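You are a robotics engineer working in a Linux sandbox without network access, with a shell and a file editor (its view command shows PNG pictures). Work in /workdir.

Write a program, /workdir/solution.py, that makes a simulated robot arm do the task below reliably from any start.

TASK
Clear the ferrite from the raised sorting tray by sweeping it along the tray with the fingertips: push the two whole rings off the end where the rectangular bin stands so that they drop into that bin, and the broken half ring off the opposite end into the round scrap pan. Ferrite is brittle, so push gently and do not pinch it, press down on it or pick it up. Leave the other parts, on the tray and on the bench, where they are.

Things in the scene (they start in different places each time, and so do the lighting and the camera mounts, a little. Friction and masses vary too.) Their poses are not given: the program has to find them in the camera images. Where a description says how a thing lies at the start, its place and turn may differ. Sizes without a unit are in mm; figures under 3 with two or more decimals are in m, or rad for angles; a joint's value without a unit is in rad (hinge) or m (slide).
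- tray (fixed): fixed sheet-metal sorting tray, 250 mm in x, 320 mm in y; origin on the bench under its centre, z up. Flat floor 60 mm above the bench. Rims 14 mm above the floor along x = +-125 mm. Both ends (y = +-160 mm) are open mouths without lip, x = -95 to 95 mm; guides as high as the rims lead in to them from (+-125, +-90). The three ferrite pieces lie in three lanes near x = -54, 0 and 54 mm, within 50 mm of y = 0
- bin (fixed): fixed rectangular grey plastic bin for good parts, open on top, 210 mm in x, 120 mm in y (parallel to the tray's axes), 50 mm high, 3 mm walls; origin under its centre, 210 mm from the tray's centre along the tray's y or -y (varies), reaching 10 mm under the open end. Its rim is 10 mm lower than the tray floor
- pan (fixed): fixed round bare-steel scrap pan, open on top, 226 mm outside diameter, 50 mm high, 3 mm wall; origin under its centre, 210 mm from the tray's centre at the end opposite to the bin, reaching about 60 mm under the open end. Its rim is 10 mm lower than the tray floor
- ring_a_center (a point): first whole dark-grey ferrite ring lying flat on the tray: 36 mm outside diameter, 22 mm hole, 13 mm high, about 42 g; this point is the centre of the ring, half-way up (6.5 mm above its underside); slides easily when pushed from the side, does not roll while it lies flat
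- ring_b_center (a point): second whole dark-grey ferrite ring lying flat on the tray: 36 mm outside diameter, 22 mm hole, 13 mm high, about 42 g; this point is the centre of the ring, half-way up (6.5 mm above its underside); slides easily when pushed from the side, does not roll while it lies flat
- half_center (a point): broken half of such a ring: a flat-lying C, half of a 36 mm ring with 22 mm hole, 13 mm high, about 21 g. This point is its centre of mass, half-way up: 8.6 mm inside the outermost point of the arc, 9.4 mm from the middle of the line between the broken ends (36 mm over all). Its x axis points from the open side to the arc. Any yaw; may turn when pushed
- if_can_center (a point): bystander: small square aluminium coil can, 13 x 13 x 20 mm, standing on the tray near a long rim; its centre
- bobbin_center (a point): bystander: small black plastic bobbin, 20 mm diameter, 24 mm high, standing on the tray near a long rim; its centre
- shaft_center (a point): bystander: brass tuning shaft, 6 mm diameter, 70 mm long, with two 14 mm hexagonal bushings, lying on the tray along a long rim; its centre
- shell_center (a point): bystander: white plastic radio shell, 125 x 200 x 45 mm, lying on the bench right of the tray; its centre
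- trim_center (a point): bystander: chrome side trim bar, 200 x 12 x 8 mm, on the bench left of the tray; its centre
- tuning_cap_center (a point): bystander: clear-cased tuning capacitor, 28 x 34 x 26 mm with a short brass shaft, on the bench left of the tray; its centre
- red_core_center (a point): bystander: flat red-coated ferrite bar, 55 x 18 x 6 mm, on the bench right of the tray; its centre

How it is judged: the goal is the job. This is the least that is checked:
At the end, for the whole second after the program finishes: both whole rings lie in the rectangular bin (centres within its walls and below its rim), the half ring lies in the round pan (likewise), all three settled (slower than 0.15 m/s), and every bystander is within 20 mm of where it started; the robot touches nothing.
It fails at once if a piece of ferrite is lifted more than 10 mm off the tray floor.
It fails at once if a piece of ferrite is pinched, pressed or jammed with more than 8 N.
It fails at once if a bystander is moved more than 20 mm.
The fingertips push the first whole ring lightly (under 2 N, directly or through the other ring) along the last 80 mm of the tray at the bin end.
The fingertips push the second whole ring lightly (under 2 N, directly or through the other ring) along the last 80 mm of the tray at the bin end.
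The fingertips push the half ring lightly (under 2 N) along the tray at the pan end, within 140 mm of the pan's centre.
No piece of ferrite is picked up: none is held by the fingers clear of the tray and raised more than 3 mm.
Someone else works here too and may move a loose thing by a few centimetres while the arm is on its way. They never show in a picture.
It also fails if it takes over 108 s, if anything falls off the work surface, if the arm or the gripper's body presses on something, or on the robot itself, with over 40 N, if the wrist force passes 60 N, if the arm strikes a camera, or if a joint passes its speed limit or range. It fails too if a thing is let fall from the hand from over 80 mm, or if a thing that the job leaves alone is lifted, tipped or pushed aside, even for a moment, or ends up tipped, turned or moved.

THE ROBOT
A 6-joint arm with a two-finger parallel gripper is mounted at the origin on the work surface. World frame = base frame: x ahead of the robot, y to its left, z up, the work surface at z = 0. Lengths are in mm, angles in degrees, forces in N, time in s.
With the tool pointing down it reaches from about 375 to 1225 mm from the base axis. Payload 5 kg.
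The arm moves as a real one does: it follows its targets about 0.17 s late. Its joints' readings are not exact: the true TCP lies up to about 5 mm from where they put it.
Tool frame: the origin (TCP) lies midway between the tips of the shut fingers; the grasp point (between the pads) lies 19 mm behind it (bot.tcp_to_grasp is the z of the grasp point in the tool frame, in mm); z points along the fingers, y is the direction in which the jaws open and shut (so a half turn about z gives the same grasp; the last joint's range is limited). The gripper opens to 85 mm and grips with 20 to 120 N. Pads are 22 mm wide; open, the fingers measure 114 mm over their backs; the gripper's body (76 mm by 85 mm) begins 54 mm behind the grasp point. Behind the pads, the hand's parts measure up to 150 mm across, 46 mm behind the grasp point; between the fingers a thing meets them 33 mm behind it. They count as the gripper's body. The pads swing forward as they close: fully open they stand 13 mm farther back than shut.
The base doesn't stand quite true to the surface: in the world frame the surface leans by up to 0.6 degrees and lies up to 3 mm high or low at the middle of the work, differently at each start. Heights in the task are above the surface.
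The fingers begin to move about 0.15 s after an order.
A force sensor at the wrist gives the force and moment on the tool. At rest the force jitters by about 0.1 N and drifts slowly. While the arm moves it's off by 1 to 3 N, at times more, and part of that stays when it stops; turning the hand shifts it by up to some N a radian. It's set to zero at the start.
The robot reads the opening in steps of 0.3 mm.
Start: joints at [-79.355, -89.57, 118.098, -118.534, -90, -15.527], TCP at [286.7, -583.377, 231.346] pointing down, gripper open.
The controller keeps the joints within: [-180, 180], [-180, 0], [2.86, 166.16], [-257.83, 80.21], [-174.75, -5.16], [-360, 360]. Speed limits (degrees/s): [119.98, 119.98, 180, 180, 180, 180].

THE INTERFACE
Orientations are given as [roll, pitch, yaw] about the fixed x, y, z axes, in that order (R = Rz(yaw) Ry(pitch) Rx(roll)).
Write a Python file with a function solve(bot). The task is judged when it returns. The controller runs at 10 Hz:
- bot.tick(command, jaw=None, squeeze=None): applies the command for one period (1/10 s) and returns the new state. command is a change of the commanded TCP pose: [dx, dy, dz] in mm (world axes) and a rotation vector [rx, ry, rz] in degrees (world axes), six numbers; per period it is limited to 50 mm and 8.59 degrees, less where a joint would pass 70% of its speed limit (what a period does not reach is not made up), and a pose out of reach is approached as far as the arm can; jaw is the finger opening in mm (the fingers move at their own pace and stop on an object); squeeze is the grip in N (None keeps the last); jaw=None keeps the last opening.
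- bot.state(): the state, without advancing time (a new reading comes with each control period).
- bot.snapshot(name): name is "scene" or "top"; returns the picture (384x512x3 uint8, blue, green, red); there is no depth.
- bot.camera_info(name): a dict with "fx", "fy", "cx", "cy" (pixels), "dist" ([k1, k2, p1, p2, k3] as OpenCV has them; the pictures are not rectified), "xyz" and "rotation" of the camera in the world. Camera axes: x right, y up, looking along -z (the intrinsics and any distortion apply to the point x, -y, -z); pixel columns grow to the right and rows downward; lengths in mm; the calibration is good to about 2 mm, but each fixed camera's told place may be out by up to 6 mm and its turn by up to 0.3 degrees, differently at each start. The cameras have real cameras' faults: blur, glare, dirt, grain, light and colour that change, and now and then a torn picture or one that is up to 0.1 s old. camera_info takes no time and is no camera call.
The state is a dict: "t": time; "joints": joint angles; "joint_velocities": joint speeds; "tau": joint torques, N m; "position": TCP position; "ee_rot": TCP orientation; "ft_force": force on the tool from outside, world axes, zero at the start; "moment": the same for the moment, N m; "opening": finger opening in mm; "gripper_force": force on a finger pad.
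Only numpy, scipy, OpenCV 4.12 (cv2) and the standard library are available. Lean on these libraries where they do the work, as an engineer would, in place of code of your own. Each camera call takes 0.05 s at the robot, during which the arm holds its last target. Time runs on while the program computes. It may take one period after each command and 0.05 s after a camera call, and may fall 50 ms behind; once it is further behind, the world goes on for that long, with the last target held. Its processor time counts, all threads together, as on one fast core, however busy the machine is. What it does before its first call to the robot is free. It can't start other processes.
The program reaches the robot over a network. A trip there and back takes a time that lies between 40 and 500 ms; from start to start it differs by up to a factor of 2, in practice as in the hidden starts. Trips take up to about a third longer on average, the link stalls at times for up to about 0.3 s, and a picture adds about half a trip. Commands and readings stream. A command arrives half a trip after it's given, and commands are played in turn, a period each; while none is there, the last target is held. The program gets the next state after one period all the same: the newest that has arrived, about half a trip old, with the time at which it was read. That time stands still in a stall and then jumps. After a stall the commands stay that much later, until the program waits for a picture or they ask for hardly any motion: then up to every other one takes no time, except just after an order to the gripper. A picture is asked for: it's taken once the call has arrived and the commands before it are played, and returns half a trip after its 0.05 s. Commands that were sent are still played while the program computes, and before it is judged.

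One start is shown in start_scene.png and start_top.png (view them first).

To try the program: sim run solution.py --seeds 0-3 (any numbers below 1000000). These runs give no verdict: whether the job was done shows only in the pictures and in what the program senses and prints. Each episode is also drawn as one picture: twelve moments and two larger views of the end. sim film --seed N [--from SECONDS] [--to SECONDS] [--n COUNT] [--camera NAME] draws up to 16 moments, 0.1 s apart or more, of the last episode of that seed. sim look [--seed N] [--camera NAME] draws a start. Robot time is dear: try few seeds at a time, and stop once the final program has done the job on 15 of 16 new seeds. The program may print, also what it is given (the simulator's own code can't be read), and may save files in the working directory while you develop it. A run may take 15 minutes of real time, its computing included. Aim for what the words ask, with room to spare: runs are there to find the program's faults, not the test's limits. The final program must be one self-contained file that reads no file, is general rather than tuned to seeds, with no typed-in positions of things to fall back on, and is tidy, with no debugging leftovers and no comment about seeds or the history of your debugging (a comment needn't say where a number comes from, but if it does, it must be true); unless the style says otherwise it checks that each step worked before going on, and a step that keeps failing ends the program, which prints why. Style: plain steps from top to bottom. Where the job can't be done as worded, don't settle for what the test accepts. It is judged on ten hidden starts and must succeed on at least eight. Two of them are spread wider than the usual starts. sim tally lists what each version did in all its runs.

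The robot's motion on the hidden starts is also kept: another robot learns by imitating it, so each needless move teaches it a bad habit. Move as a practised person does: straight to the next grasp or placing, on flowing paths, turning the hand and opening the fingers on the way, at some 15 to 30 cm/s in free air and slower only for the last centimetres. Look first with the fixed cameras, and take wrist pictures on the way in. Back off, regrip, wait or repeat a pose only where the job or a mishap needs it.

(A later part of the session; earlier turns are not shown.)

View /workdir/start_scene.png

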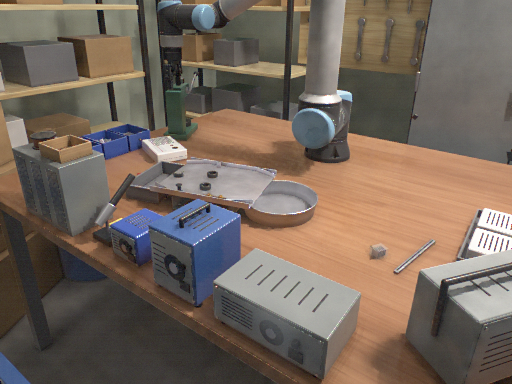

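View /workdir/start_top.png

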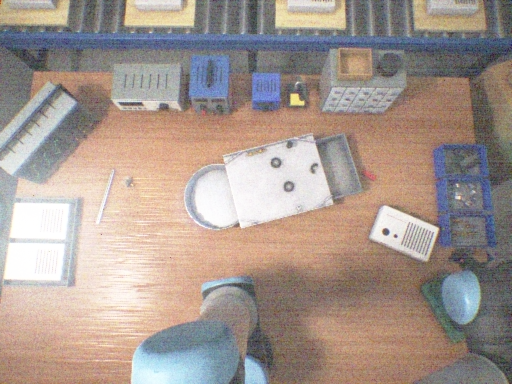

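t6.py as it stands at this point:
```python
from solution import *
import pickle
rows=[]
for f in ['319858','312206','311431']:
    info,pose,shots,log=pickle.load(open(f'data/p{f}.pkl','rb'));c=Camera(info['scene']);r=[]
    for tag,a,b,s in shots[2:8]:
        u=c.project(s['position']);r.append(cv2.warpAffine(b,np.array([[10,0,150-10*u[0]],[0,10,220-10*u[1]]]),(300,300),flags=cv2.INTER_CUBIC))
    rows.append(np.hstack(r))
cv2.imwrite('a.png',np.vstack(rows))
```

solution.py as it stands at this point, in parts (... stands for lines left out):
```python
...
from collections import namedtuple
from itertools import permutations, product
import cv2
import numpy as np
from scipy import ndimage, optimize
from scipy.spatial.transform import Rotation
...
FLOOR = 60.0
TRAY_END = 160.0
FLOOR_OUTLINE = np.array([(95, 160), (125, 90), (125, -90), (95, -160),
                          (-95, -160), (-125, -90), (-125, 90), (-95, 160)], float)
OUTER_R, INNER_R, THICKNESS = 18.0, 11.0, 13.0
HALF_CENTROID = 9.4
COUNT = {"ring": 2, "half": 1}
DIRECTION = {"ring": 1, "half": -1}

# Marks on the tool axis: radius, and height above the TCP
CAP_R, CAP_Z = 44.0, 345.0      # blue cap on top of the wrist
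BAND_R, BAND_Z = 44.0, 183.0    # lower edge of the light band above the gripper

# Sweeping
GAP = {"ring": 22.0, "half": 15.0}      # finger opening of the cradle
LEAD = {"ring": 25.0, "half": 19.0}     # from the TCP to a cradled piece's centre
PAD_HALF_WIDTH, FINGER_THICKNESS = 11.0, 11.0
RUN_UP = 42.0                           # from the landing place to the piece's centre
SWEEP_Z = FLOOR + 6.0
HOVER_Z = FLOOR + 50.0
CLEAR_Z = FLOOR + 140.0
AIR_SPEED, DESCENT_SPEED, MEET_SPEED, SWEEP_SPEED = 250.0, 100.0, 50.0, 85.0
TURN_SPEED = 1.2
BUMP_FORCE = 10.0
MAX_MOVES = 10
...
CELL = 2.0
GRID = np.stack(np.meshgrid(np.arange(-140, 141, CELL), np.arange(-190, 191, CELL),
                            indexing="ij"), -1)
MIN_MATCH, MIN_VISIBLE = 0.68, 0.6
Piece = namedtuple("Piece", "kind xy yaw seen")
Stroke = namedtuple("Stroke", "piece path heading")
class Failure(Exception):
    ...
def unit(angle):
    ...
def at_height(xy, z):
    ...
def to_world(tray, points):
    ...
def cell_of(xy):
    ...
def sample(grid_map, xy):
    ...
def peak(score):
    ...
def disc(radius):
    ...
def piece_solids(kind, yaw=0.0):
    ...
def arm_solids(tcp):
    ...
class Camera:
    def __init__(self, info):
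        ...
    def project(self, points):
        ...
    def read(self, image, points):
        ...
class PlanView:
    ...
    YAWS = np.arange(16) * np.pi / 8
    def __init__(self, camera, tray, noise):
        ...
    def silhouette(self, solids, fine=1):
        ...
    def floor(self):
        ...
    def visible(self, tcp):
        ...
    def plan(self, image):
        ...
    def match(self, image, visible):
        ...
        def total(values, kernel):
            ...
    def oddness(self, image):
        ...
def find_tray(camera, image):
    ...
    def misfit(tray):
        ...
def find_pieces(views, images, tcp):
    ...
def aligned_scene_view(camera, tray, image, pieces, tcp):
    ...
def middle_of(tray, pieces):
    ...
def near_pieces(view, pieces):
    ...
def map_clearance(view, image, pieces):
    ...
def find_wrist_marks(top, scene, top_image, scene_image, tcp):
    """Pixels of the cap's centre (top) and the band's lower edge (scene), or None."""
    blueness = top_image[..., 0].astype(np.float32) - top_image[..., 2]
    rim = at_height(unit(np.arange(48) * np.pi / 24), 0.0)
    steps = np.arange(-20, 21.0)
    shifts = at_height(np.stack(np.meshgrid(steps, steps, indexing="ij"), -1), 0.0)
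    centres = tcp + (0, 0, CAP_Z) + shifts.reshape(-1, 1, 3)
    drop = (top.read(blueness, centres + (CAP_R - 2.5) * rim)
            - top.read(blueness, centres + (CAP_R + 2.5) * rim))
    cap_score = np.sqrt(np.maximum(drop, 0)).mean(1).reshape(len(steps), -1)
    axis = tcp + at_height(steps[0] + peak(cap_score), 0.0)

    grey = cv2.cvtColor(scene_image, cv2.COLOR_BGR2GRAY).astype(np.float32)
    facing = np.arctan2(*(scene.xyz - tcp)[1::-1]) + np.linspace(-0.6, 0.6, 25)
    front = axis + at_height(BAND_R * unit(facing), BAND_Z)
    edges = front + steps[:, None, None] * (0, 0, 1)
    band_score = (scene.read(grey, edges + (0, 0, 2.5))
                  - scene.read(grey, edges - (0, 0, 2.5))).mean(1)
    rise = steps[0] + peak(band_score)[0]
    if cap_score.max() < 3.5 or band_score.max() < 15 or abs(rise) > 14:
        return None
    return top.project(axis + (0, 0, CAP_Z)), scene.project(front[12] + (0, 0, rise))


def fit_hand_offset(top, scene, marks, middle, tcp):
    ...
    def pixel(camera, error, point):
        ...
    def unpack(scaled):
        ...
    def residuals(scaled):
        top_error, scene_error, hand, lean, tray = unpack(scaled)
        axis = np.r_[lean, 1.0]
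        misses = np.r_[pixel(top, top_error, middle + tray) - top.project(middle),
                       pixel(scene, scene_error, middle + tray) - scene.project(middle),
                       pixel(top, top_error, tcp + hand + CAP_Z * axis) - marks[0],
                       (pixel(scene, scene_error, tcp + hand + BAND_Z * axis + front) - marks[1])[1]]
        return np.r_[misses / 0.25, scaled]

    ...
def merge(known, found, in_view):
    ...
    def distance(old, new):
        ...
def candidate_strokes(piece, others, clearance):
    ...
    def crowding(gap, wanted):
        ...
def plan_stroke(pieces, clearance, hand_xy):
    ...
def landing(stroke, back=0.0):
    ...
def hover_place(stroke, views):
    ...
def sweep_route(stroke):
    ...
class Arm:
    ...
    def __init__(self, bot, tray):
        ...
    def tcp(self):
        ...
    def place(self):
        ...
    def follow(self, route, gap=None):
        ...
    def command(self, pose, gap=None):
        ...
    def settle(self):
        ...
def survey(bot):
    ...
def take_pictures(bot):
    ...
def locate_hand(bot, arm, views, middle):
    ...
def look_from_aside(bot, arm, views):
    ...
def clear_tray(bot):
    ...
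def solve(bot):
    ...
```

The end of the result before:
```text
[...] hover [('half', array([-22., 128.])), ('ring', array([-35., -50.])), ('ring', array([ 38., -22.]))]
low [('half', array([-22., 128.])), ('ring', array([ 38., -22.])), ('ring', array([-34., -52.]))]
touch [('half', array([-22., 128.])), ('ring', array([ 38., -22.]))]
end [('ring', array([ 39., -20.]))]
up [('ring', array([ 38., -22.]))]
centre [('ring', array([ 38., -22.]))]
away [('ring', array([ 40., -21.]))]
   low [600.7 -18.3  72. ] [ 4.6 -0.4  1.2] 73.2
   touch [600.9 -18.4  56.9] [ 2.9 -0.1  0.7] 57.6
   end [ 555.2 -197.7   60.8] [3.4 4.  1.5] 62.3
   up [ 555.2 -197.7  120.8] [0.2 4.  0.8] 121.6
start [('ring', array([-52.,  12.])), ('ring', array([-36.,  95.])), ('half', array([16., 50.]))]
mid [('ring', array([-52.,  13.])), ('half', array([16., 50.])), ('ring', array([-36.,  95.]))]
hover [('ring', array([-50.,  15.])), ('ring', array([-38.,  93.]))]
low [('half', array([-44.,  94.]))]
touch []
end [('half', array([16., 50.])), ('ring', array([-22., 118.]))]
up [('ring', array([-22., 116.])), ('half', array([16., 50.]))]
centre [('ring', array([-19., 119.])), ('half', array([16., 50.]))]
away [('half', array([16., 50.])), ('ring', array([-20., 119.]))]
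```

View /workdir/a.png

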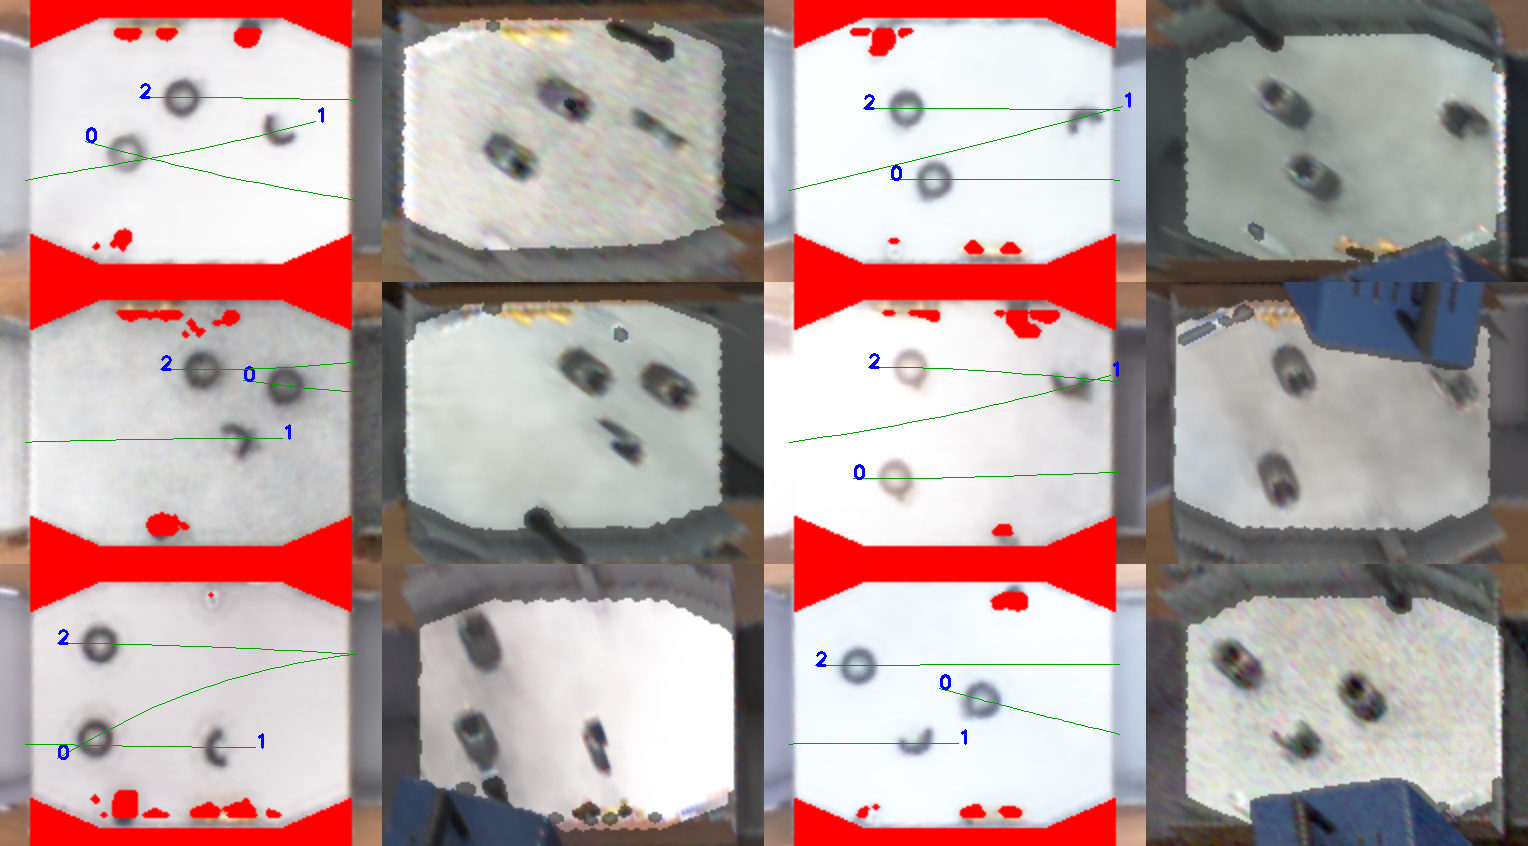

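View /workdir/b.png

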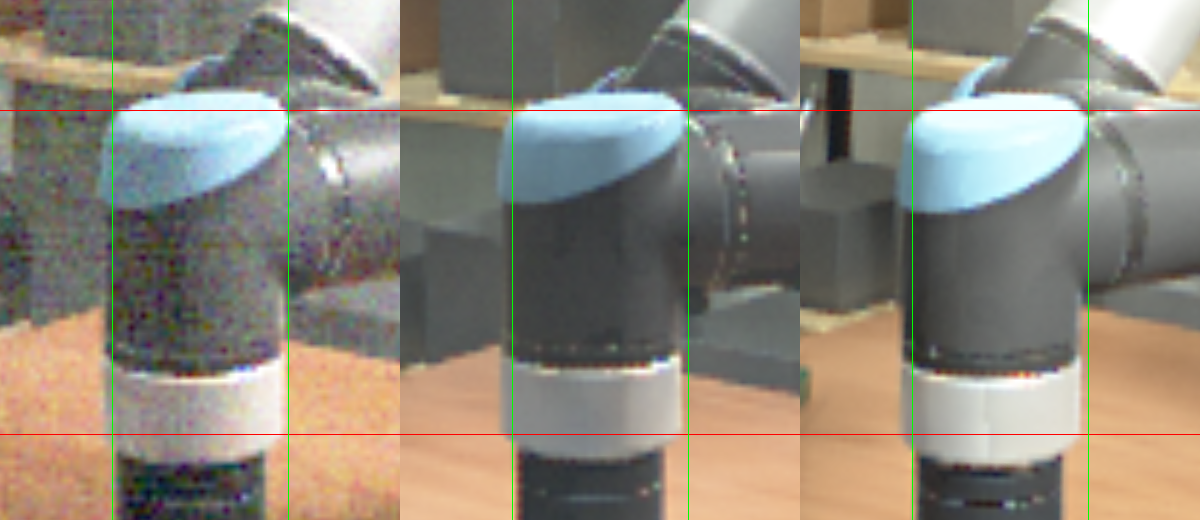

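```bash
cd /workdir; cat > edit2.py <<'E'
s=open('solution.py').read()
def rep(a,b):
    global s
    assert a in s,a
    s=s.replace(a,b)
rep('''    if cap_score.max() < 3.5 or band_score.max() < 15 or abs(rise) > 14:
        return None
    return top.project(axis + (0, 0, CAP_Z)), scene.project(front[12] + (0, 0, rise))
''','''
    # The two sides of the wrist's column give its place across the scene picture.
    across = at_height(unit(facing[12] + np.pi / 2), 0.0)
    sides = np.array([(0, 0, z + rise) + s * r * across for z, r in COLUMN for s in (-1, 1)])
    sides = axis + sides + steps[:, None, None] * across / 2
    colour = scene_image.astype(np.float32)
    jump = scene.read(colour, sides + 2 * across) - scene.read(colour, sides - 2 * across)
    slide = (steps[0] + peak(np.sqrt(np.linalg.norm(jump, axis=-1)).mean(1))[0]) / 2

    if cap_score.max() < 3.5 or band_score.max() < 15 or abs(rise) > 14:
        return None
    return (top.project(axis + (0, 0, CAP_Z)),
            scene.project(front[12] + slide * across + (0, 0, rise)))
''')
rep("(pixel(scene, scene_error, tcp + hand + BAND_Z * axis + front) - marks[1])[1]]","pixel(scene, scene_error, tcp + hand + BAND_Z * axis + front) - marks[1]]")
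rep('''above the gripper
''','''above the gripper
COLUMN = ([(z, 37.0) for z in range(140, 172, 2)]       # (height, radius) of the gripper's neck
          + [(z, 44.0) for z in range(188, 270, 3)])    # and of the wrist
''')
open('solution.py','w').write(s)
E
python3 edit2.py
cat > devtail.py <<'E'

import pickle,os
TOUCH=__TOUCH__
class Spy:
    def __init__(s,b): s.b=b;s.log=[];s.shots=[];s.ev=[];s.cal=[]
    def state(s): return s.b.state()
    def camera_info(s,n): return s.b.camera_info(n)
    def snapshot(s,n):
        im=s.b.snapshot(n);s.shots.append((n,im,s.b.state()));return im
    def tick(s,c,jaw=None):
        st=s.b.tick(c,jaw);s.log.append((c,jaw,st));return st
_solve,_fp,_sr,_lh,_follow,_aside=solve,find_pieces,sweep_route,locate_hand,Arm.follow,look_from_aside
def solve(bot):
    global find_pieces,sweep_route,locate_hand,look_from_aside
    spy=Spy(bot);G={}
    def find_pieces(v,im,tcp):
        r=_fp(v,im,tcp);print('%.1f'%bot.state()['t'],'see',' '.join(f'{p.kind}({p.xy[0]:.0f},{p.xy[1]:.0f})' for p in r[0]));spy.ev.append((im,tcp,r[0]));return r
    def look_from_aside(*a): print('ASIDE');return _aside(*a)
    def sweep_route(st):
        print('   sweep',st.piece.kind,st.path[0].round(),st.path[-1].round(),np.degrees(st.heading[[0,-1]]).round());G['st']=st;return _sr(st)
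    def locate_hand(b,arm,views,mid):
        r=_lh(b,arm,views,mid);G.update(arm=arm,views=views);print('tray',arm.tray.round(2),'offset',arm.offset.round(1));spy.cal.append((r,arm.target[:3].copy()));return r
    def follow(arm,route,gap=None):
        if TOUCH and len(route)>10 and 'touch' not in G:
            _follow(arm,[route[0],(route[2][0]-(0,0,1),*route[2][1:])]);arm.settle()
            for i in range(3):arm.command(arm.target)
            f0=bot.state()['ft_force'][2]
            for i in range(170):
                st=arm.command(arm.target-(0,0,.06,0))
                if st['ft_force'][2]-f0>1.5:break
            G['touch']=st['position'].copy();print('TOUCH raw %.1f est %.1f'%(st['position'][2],st['position'][2]+arm.offset[2]));route=route[2:]
        r=_follow(arm,route,gap)
        if TOUCH and 'arm' in G:
            arm.settle();spy.cal.append(((bot.snapshot('top'),bot.snapshot('scene')),arm.target[:3].copy()))
        return r
    Arm.follow=follow
    try:_solve(spy)
    finally:
        info={n:bot.camera_info(n) for n in('top','scene')};k=int(abs(info['top']['xyz'][0]*1000));print('id',k,'t',bot.state()['t'])
        fin=None
        if 'arm' in G:
            arm=G['arm'];p=to_world((0,0,-arm.tray[2]),np.array([450,-480,230])-(*arm.tray[:2],0));_follow(arm,[(p,None,300)]);fin=(bot.snapshot('top'),bot.snapshot('scene'))
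        pickle.dump(dict(info=info,log=spy.log,shots=spy.shots,cal=spy.cal,touch=G.get('touch'),fin=fin,ev=[(i,t,[tuple(p) for p in P]) for i,t,P in spy.ev],tray=G['arm'].tray if 'arm' in G else None),open(f'/workdir/data/r{k}.pkl','wb'))
E
cat > mk.sh <<'E'
(cat solution.py; sed "s/__TOUCH__/$1/" devtail.py) > dev.py
E
cat > ends.py <<'E'
from solution import *
import pickle,sys,re
ids=re.findall(r'id (\d+)',open(sys.argv[1]).read());T=[]
for k in ids:
    d=pickle.load(open(f'data/r{k}.pkl','rb'))
    if d['fin'] is None: continue
    c=Camera(d['info']['top']);X,Y=np.meshgrid(np.arange(-140,140,1.3),np.arange(-335,285,1.3),indexing='ij');P=to_world(d['tray'],np.dstack([X,Y,X*0+55]))
    a,b=c.read(d['shots'][0][1],P),c.read(d['fin'][0],P);cv2.putText(a,k,(2,16),0,.6,(0,0,255),2);T.append(np.hstack([a,b]))
if len(T)%2:T.append(T[0]*0)
cv2.imwrite('a.png',np.vstack([np.hstack(T[i:i+2]) for i in range(0,len(T),2)]))
E
sh mk.sh True; sim run dev.py --seeds 3-8 | tee out1.txt; python3 ends.py out1.txt
```

View /workdir/a.png

```text
seed 3: ran (49.2 s, 1.27 s of it while the program computed)
  peaks (forces smoothed over 0.04 s; joint_speed as a share of its limit): {'wrist_N': 8.01, 'joint_speed': 0.26}
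  printed:
    1.1 see half(-36,116) ring(-54,-44) ring(57,-59)
    tray [632.06  60.58   3.29] offset [-1.  -6.2  1.3]
    6.7 see ring(-54,-44) ring(57,-59) half(-36,116)
       sweep ring [ 57. -59.] [ 50. 165.] [90. 92.]
    TOUCH raw 56.4 est 57.7
    28.7 see ring(-54,-44) half(-38,116)
       sweep half [-36. 116.] [  20. -165.] [-75. -82.]
    37.2 see ring(-50,-43)
       sweep ring [-54. -44.] [-40. 165.] [90. 85.]
    44.8 see 
    The tray is clear.
    id 314520 t 44.7667
seed 4: ran (54.94 s, 1.46 s of it while the program computed)
  peaks (forces smoothed over 0.04 s; joint_speed as a share of its limit): {'wrist_N': 9.26, 'joint_speed': 0.31}
  printed:
    1.2 see ring(34,-96) ring(-60,-91) half(43,23)
    tray [5.9551e+02 8.3910e+01 2.7000e-01] offset [-10.9  -6.4  -4.1]
    6.8 see half(42,23) ring(-64,-93) ring(38,-94)
       sweep ring [ 38. -94.] [-60. 165.] [120. 103.]
    TOUCH raw 59.7 est 55.6
    33.3 see ring(-64,-94) half(42,23)
       sweep half [43. 23.] [  40. -165.] [-90. -91.]
    41.0 see ring(-64,-94)
       sweep ring [-64. -93.] [-50. 165.] [98. 83.]
    49.1 see 
    The tray is clear.
    id 310368 t 49.15
seed 5: ran (49.69 s, 1.53 s of it while the program computed)
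  peaks (forces smoothed over 0.04 s; joint_speed as a share of its limit): {'wrist_N': 10.44, 'joint_speed': 0.27}
  printed:
    1.2 see half(39,-38) ring(-39,-97) ring(-4,26)
    tray [ 6.3079e+02  4.1250e+01 -1.4000e-01] offset [-5.  -4.8  0.4]
    6.8 see ring(-6,27) ring(-38,-97) half(40,-37)
       sweep ring [-4. 26.] [ 30. 165.] [75. 77.]
    TOUCH raw 57.3 est 57.7
    28.6 see half(41,-37)
       sweep half [ 39. -38.] [  40. -165.] [-90. -90.]
    35.5 see ring(-39,-97)
       sweep ring [-39. -97.] [-40. 165.] [90. 90.]
    43.9 see 
    The tray is clear.
    id 312321 t 43.85
seed 6: ran (46.28 s, 1.57 s of it while the program computed)
  peaks (forces smoothed over 0.04 s; joint_speed as a share of its limit): {'wrist_N': 10.21, 'joint_speed': 0.23}
  printed:
    1.2 see half(0,-98) ring(33,-38) ring(13,59)
    tray [637.74  39.34   3.17] offset [-4.4 -4.8 -2.1]
    6.6 see ring(33,-40) half(-2,-96) ring(11,58)
       sweep ring [13. 59.] [ 10. 165.] [90. 92.]
    TOUCH raw 59.6 est 57.4
    28.3 see half(-3,-96) ring(34,-38)
       sweep half [  0. -98.] [  30. -165.] [-67. -65.]
    34.4 see ring(33,-39)
       sweep ring [ 33. -38.] [ 30. 165.] [90. 91.]
    42.0 see 
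    The tray is clear.
    id 347883 t 41.9833
seed 7: ran (50.88 s, 1.49 s of it while the program computed)
  peaks (forces smoothed over 0.04 s; joint_speed as a share of its limit): {'wrist_N': 13.44, 'joint_speed': 0.23}
  printed:
    1.5 see ring(32,14) half(2,-68) ring(-22,50)
    tray [595.08  94.58   2.98] offset [-4.1 -6.  -3. ]
    7.7 see half(1,-69) ring(33,14) ring(-22,48)
       sweep ring [-22.  50.] [-10. 165.] [82. 85.]
    TOUCH raw 60.4 est 57.5
    30.6 see half(1,-69) ring(32,12)
       sweep half [  2. -68.] [  10. -165.] [-82. -86.]
    38.1 see ring(31,12)
       sweep ring [32. 14.] [ 30. 165.] [90. 91.]
    46.1 see 
    The tray is clear.
    id 293330 t 46.1417
seed 8: ran (50.27 s, 1.11 s of it while the program computed)
  peaks (forces smoothed over 0.04 s; joint_speed as a share of its limit): {'wrist_N': 10.07, 'joint_speed': 0.28}
  printed:
    1.0 see ring(20,32) half(-45,87) ring(22,-84)
    tray [5.8941e+02 4.4660e+01 1.7000e-01] offset [-2.9 -7.3 -0.9]
    6.3 see half(-46,87) ring(20,32) ring(21,-84)
       sweep ring [20. 32.] [ 20. 165.] [90. 90.]
    TOUCH raw 57.2 est 56.3
    29.3 see half(-46,87) ring(22,-84)
       sweep half [-45.  87.] [ -50. -165.] [-90. -91.]
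    37.0 see ring(21,-84)
       sweep ring [ 22. -84.] [ 20. 165.] [90. 91.]
    44.8 see 
    The tray is clear.
    id 338309 t 44.7917
seed 3 drawn, picture: /workdir/pics/film_15_3.png
seed 4 drawn, picture: /workdir/pics/film_15_4.png
seed 5 drawn, picture: /workdir/pics/film_15_5.png
seed 6 drawn, picture: /workdir/pics/film_15_6.png
seed 7 drawn, picture: /workdir/pics/film_15_7.png
seed 8 drawn, picture: /workdir/pics/film_15_8.png
6 run
```

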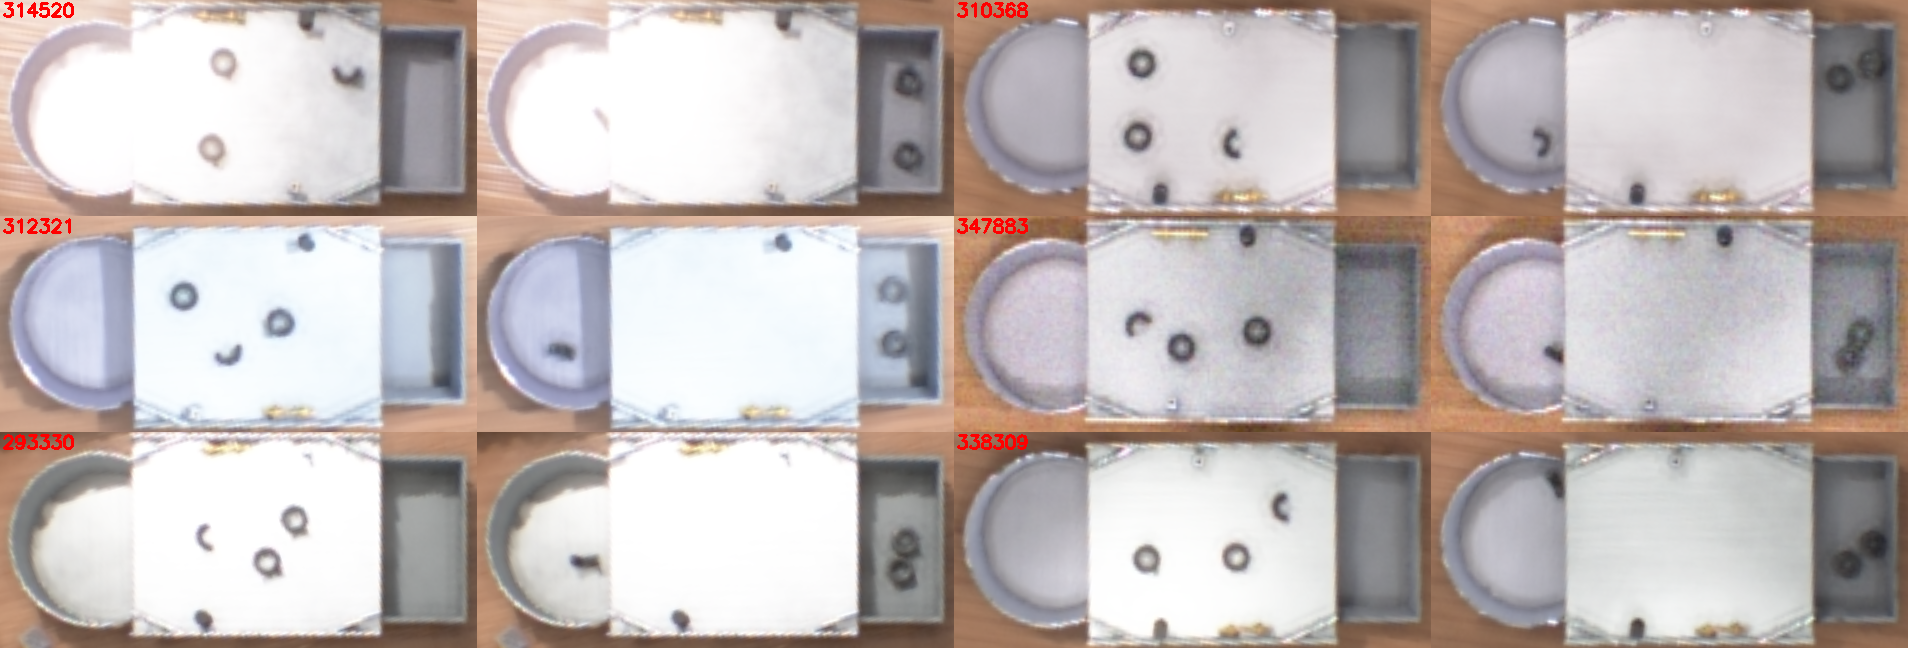

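```bash
cd /workdir; cat > cal.py <<'E'
from solution import *
import solution as S,pickle,glob,re,sys
class B:
    def __init__(s,i,m):s.i,s.m=i,m
    def state(s):return dict(position=np.array([286.7,-583.4,231.3]))
    def camera_info(s,n):return s.i[n]
    def snapshot(s,n):return s.m[n]
D=[]
for f in ['319858','312206','311431']:
    info,pose,shots,log=pickle.load(open(f'data/p{f}.pkl','rb'))
    tray,(tv,sv),P,cl=survey(B(info,dict(top=shots[0][1],scene=shots[0][2])));t=shots[4]
    D.append((f,tv.camera,sv.camera,middle_of(tray,P),[((t[1],t[2]),t[3]['position'])],t[3]['position']+[0,0,.3]))
for k in re.findall(r'id (\d+)',open('out1.txt').read()):
    d=pickle.load(open(f'data/r{k}.pkl','rb'))
    tray,(tv,sv),P,cl=survey(B(d['info'],dict(top=d['shots'][0][1],scene=d['shots'][1][1])))
    D.append((k,tv.camera,sv.camera,middle_of(tray,P),d['cal'],d['touch']))
O=[]
for k,top,sc,mid,cal,touch in D:
    o=[]
    for im,p in cal:
        m=find_wrist_marks(top,sc,*im,p)
        if m is None: print('none');continue
        off=fit_hand_offset(top,sc,m,mid,p);o.append((p,m));print(k,p.round(),off.round(1),'touch est %.1f'%(touch[2]+off[2]))
    O.append(o)
cs=[3.5]*3+[.003]*3;sp=np.array(cs*2+[2]*3+[.002]*2+[100,100,1.9])
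def px(c,e,p):return c.project(c.xyz+Rotation.from_rotvec(e[3:]).apply(p-c.xyz-e[:3]))-c.shift
def res(v,pr=False):
    capr,capz,bz,capl,k2=v[:5];R=[]
    for (k,top,sc,mid,cal,touch),o,u in zip(D,O,v[5:].reshape(-1,20)):
        te,se,h,l,t=np.split(u*sp,[6,12,15,17]);ax=np.r_[l,1]
        R+=[u,(px(top,te,mid+t)-top.project(mid))/.25,(px(sc,se,mid+t)-sc.project(mid))/.25,[(touch[2]+h[2]-t[2]-59.3)/.6]]
        for p,m in o:
            az=np.arctan2(p[1],p[0])-np.arcsin(174/np.hypot(*p[:2]));fr=np.r_[44*unit(np.arctan2(*(sc.xyz-p)[1::-1])),0]
            r=np.r_[px(top,te,p+h+capz*ax+np.r_[capr*unit(az)+capl*unit(az+np.pi/2),0])-m[0],px(sc,se,p+h+bz*ax+fr)-m[1]]
            R.append(r/.35)
            if pr:print(k,r.round(2),h.round(1))
    return np.concatenate(R+[[k2,capl*10]])
f=optimize.least_squares(res,np.r_[0,345,183,0,0,np.zeros(20*len(D))]);res(f.x,True)
print(f.x[:5],np.sqrt(np.diag(np.linalg.inv(f.jac.T@f.jac)))[:5]);print(f.x[5:].reshape(-1,20).std(0).round(1),f.x[5:].reshape(-1,20).mean(0).round(1))
E
python3 cal.py
```

```text
319858 [527. -30.  60.] [ 4.8 -2.7 -1.3] touch est 59.1
312206 [520. -51.  58.] [-7.1  6.2 -0.5] touch est 57.4
311431 [601. -18.  57.] [ 5.3 -3.   0.3] touch est 57.5
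314520 [560. 162. 113.] [-1.  -6.2  1.3] touch est 57.7
314520 [707. -90. 112.] [-3.3 -8.8  0.2] touch est 56.6
314520 [672. 169. 112.] [-1.7 -7.2  0.8] touch est 57.2
314520 [ 708. -168.  199.] [-3.  -5.1  1.1] touch est 57.5
310368 [690. -36. 113.] [-10.9  -6.4  -4.1] touch est 55.6
310368 [628. 174. 117.] [-7.4 -7.3 -3.7] touch est 55.9
310368 [589. -65. 117.] [-6.4 -4.8 -3. ] touch est 56.7
310368 [495. 312. 204.] [-6.6 -7.1 -1.8] touch est 57.9
312321 [610.  20. 113.] [-5.  -4.8  0.4] touch est 57.7
312321 [677.  55. 113.] [-6.  -6.3 -1.4] touch est 55.9
312321 [577. -96. 113.] [-4.6 -3.1  0.6] touch est 57.9
312321 [630. 293. 200.] [-6.3 -4.6 -1.2] touch est 56.1
347883 [625.  32. 113.] [-4.4 -4.8 -2.1] touch est 57.4
347883 [660.  95. 115.] [-6.6 -6.2 -3. ] touch est 56.6
347883 [606. 133. 115.] [-5.  -4.7 -2.1] touch est 57.4
347883 [ 619. -200.  202.] [-4.3 -2.6 -1.7] touch est 57.9
293330 [624.  92. 113.] [-4.1 -6.  -3. ] touch est 57.5
293330 [607. 116. 116.] [-4.4 -4.8 -2.9] touch est 57.5
293330 [573. 143. 116.] [-4.7 -4.9 -2.6] touch est 57.8
293330 [ 530. -135.  203.] [-4.3 -3.8 -2.5] touch est 58.0
338309 [612.  28. 113.] [-2.9 -7.3 -0.9] touch est 56.3
338309 [525. 181. 114.] [-2.2 -5.9 -1.1] touch est 56.1
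338309 [637. -78. 114.] [-3.9 -6.7 -0.6] touch est 56.6
338309 [572. 296. 201.] [-3.3 -7.3 -1.6] touch est 55.6
319858 [0.09 0.06 0.11 0.18] [ 1.  -0.2  0.2]
312206 [ 0.08 -0.02  0.03 -0.07] [0.1 0.9 0.1]
311431 [0.14 0.05 0.14 0.04] [1.6 0.4 0.8]
314520 [ 0.19  0.39 -0.11 -0.04] [ 1.1 -0.3  2. ]
314520 [-0.93 -0.5   0.48  0.16] [ 1.1 -0.3  2. ]
314520 [ 0.52  0.04  0.25 -0.05] [ 1.1 -0.3  2. ]
314520 [ 0.37  0.06 -0.41  0.13] [ 1.1 -0.3  2. ]
310368 [ 0.17 -1.17 -0.24  0.2 ] [ 0.1 -0.6 -0.5]
310368 [-0.25  0.24  0.31 -0.4 ] [ 0.1 -0.6 -0.5]
310368 [-0.1   0.33  0.35 -0.17] [ 0.1 -0.6 -0.5]
310368 [ 0.26  0.34 -0.16  0.24] [ 0.1 -0.6 -0.5]
312321 [ 0.05 -0.05  0.34  0.3 ] [1.3 0.3 1. ]
312321 [-0.34 -0.45  0.47 -0.07] [1.3 0.3 1. ]
312321 [ 0.27 -0.12  0.04  0.15] [1.3 0.3 1. ]
312321 [ 0.18  0.36 -0.43 -0.33] [1.3 0.3 1. ]
347883 [-0.01  0.24  0.22 -0.05] [ 0.6 -0.5 -0.1]
347883 [-0.01 -0.68  0.23  0.02] [ 0.6 -0.5 -0.1]
347883 [ 0.25  0.31 -0.19 -0.08] [ 0.6 -0.5 -0.1]
347883 [-0.08  0.01 -0.01  0.11] [ 0.6 -0.5 -0.1]
293330 [0.01 0.05 0.52 0.02] [-0.1 -0.1 -0. ]
293330 [ 0.09  0.18 -0.19 -0.07] [-0.1 -0.1 -0. ]
293330 [ 0.01  0.11 -0.28  0.08] [-0.1 -0.1 -0. ]
293330 [-0.07 -0.31  0.    0.04] [-0.1 -0.1 -0. ]
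338309 [-0.17 -0.03  0.39 -0.11] [ 1.5 -0.7  0.6]
338309 [ 0.23  0.18 -0.33 -0.2 ] [ 1.5 -0.7  0.6]
338309 [-0.26 -0.24  0.03  0.01] [ 1.5 -0.7  0.6]
338309 [-0.17  0.13 -0.32 -0.07] [ 1.5 -0.7  0.6]
[-1.72351555e+00  3.30882297e+02  1.83090506e+02 -9.72620415e-03
 -1.35392558e-14] [0.91564693 2.1942763  0.52630319 0.09947598 1.        ]
[0.6 0.6 0.5 0.5 0.5 0.8 0.5 0.4 0.6 0.6 0.7 0.3 0.3 0.3 0.4 0.1 0.2 0.
 0.  0.5] [-0.1  0.1 -0.2 -0.1 -0.1 -0.8 -0.6 -0.   0.1 -0.1 -0.1  0.2  0.4 -0.
  0.2  0.   0.1 -0.   0.  -0.2]
```

```bash
cd /workdir; cp solution.py v1.py; cat > edit3.py <<'E'
s=open('v1.py').read()
import sys
def rep(a,b):
    global s
    assert a in s,a
    s=s.replace(a,b)
rep('''    blueness = top_image[..., 0].astype(np.float32) - top_image[..., 2]
    rim = at_height(unit(np.arange(48) * np.pi / 24), 0.0)
''','''    rim = at_height(unit(np.arange(48) * np.pi / 24), 0.0)
    cap_colour = np.median(top.read(top_image, (tcp + (0, 0, CAP_Z) + 15 * rim)[None]), (0, 1))
    unlike_cap = np.linalg.norm(top_image - cap_colour, axis=-1).astype(np.float32)
''')
rep('''    drop = (top.read(blueness, centres + (CAP_R - 2.5) * rim)
            - top.read(blueness, centres + (CAP_R + 2.5) * rim))
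    cap_score = np.sqrt(np.maximum(drop, 0))''','''    change = (top.read(unlike_cap, centres + (CAP_R + 2.5) * rim)
              - top.read(unlike_cap, centres + (CAP_R - 2.5) * rim))
    cap_score = np.sqrt(np.maximum(change, 0))''')
rep("CAP_R, CAP_Z = 44.0, 345.0","CAP_R, CAP_Z = %s, 340.0"%sys.argv[1])
open('solution.py','w').write(s)
E
sed -i 's/^print(f.x\[:5\]/print("COST",f.cost,f.x[:5]/' cal.py
for r in 40.0 42.0 44.0; do python3 edit3.py $r; python3 cal.py > cal$r.txt; grep -A1 COST cal$r.txt; done; cat cal42.0.txt
```

```text
COST 151.55855167400074 [-7.05521183e+00  3.45484679e+02  1.83528305e+02 -4.62491367e-02
  1.67987551e-14] [0.91134417 2.16680646 0.52850703 0.09946517 1.        ]
COST 59.76733227044559 [-4.39922502e+00  3.39364047e+02  1.83540709e+02 -2.10814020e-02
 -2.63312974e-15] [0.91371311 2.17822435 0.52750026 0.0994702  1.        ]
COST 59.12937996312291 [-3.85629143e+00  3.37653187e+02  1.83412195e+02 -2.13986680e-02
 -3.76379455e-14] [0.91546641 2.18388394 0.5272306  0.09947136 1.        ]
319858 [527. -30.  60.] [ 6.  -0.5 -0.4] touch est 60.0
312206 [520. -51.  58.] [-7.3  6.6 -0.4] touch est 57.4
311431 [601. -18.  57.] [ 8.2 -0.   1.6] touch est 58.9
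314520 [560. 162. 113.] [ 3.8 -2.6  3.8] touch est 60.2
314520 [707. -90. 112.] [ 2.8 -3.4  3.5] touch est 59.9
314520 [672. 169. 112.] [ 4.4 -2.9  3.9] touch est 60.3
314520 [ 708. -168.  199.] [ 1.9 -1.8  3.3] touch est 59.7
310368 [690. -36. 113.] [-6.5 -6.6 -3. ] touch est 56.6
310368 [628. 174. 117.] [-4.8 -4.8 -2.3] touch est 57.4
310368 [589. -65. 117.] [-6.1 -5.2 -3.1] touch est 56.6
310368 [495. 312. 204.] [-5.3 -4.1 -0.9] touch est 58.8
312321 [610.  20. 113.] [-1.9 -1.8  2.1] touch est 59.5
312321 [677.  55. 113.] [-1.9 -2.   1.1] touch est 58.4
312321 [577. -96. 113.] [-2.3 -1.4  1.6] touch est 59.0
312321 [630. 293. 200.] [-3.1 -0.8  0.6] touch est 57.9
347883 [625.  32. 113.] [-3.  -3.8 -1.4] touch est 58.1
347883 [660.  95. 115.] [-2.9 -3.1 -1. ] touch est 58.5
347883 [606. 133. 115.] [-3.9 -3.4 -1.4] touch est 58.1
347883 [ 619. -200.  202.] [-4.  -4.1 -1.8] touch est 57.8
293330 [624.  92. 113.] [ 0.9 -3.  -0.6] touch est 59.9
293330 [607. 116. 116.] [ 0.9 -3.2 -0.7] touch est 59.7
293330 [573. 143. 116.] [ 0.3 -3.  -0.5] touch est 59.9
293330 [ 530. -135.  203.] [ 0.1 -1.6 -0.6] touch est 59.9
338309 [612.  28. 113.] [-2.7 -8.1 -0.8] touch est 56.3
338309 [525. 181. 114.] [-2.7 -6.2 -1.3] touch est 55.8
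338309 [637. -78. 114.] [-3.4 -7.9 -0.4] touch est 56.7
338309 [572. 296. 201.] [-2.  -4.8 -0.6] touch est 56.6
319858 [ 0.2  -0.02  0.25  0.22] [0.9 0.1 0.2]
312206 [ 0.13 -0.12  0.13 -0.16] [-0.2  1.  -0. ]
311431 [0.27 0.01 0.26 0.09] [1.7 0.9 0.9]
314520 [-0.19  0.33 -0.06  0.11] [2.4 0.2 1.7]
314520 [-0.08 -0.21  0.33  0.25] [2.4 0.2 1.7]
314520 [0.35 0.47 0.31 0.07] [2.4 0.2 1.7]
314520 [ 0.18 -0.31 -0.45  0.14] [2.4 0.2 1.7]
310368 [-0.35 -0.47  0.2  -0.02] [-0.3 -0.9 -0.2]
310368 [ 0.13  0.18  0.15 -0.28] [-0.3 -0.9 -0.2]
310368 [ 0.05 -0.25  0.12 -0.27] [-0.3 -0.9 -0.2]
310368 [ 0.1   0.22 -0.29  0.14] [-0.3 -0.9 -0.2]
312321 [0.07 0.1  0.29 0.36] [1.2 0.5 1. ]
312321 [ 0.1  -0.11  0.28  0.02] [1.2 0.5 1. ]
312321 [ 0.08 -0.28  0.13  0.16] [1.2 0.5 1. ]
312321 [ 0.01  0.11 -0.28 -0.36] [1.2 0.5 1. ]
347883 [-0.13  0.22  0.19 -0.07] [ 0.1 -0.6 -0.1]
347883 [0.54 0.02 0.18 0.02] [ 0.1 -0.6 -0.1]
347883 [-0.12 -0.01 -0.2  -0.12] [ 0.1 -0.6 -0.1]
347883 [-0.14 -0.38  0.13  0.08] [ 0.1 -0.6 -0.1]
293330 [-0.05  0.23  0.08  0.06] [ 0.8 -0.2 -0.2]
293330 [-0.13  0.21  0.12 -0.02] [ 0.8 -0.2 -0.2]
293330 [-0.05  0.02 -0.08  0.18] [ 0.8 -0.2 -0.2]
293330 [ 0.16 -0.25 -0.24  0.05] [ 0.8 -0.2 -0.2]
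338309 [-0.32 -0.09  0.39 -0.2 ] [ 0.8 -1.4  0.8]
338309 [-0.46  0.32 -0.41 -0.28] [ 0.8 -1.4  0.8]
338309 [-0.24 -0.26  0.07 -0.15] [ 0.8 -1.4  0.8]
338309 [ 0.36  0.05 -0.43 -0.06] [ 0.8 -1.4  0.8]
COST 59.76733227044559 [-4.39922502e+00  3.39364047e+02  1.83540709e+02 -2.10814020e-02
 -2.63312974e-15] [0.91371311 2.17822435 0.52750026 0.0994702  1.        ]
[0.8 0.8 0.4 0.4 0.5 0.8 0.4 0.4 0.6 0.7 0.7 0.4 0.4 0.4 0.3 0.2 0.4 0.
 0.  0.5] [-0.1  0.1 -0.1  0.  -0.3 -0.7 -0.6 -0.   0.1 -0.1 -0.2  0.1  0.4 -0.
  0.2  0.   0.1 -0.   0.  -0.2]
```

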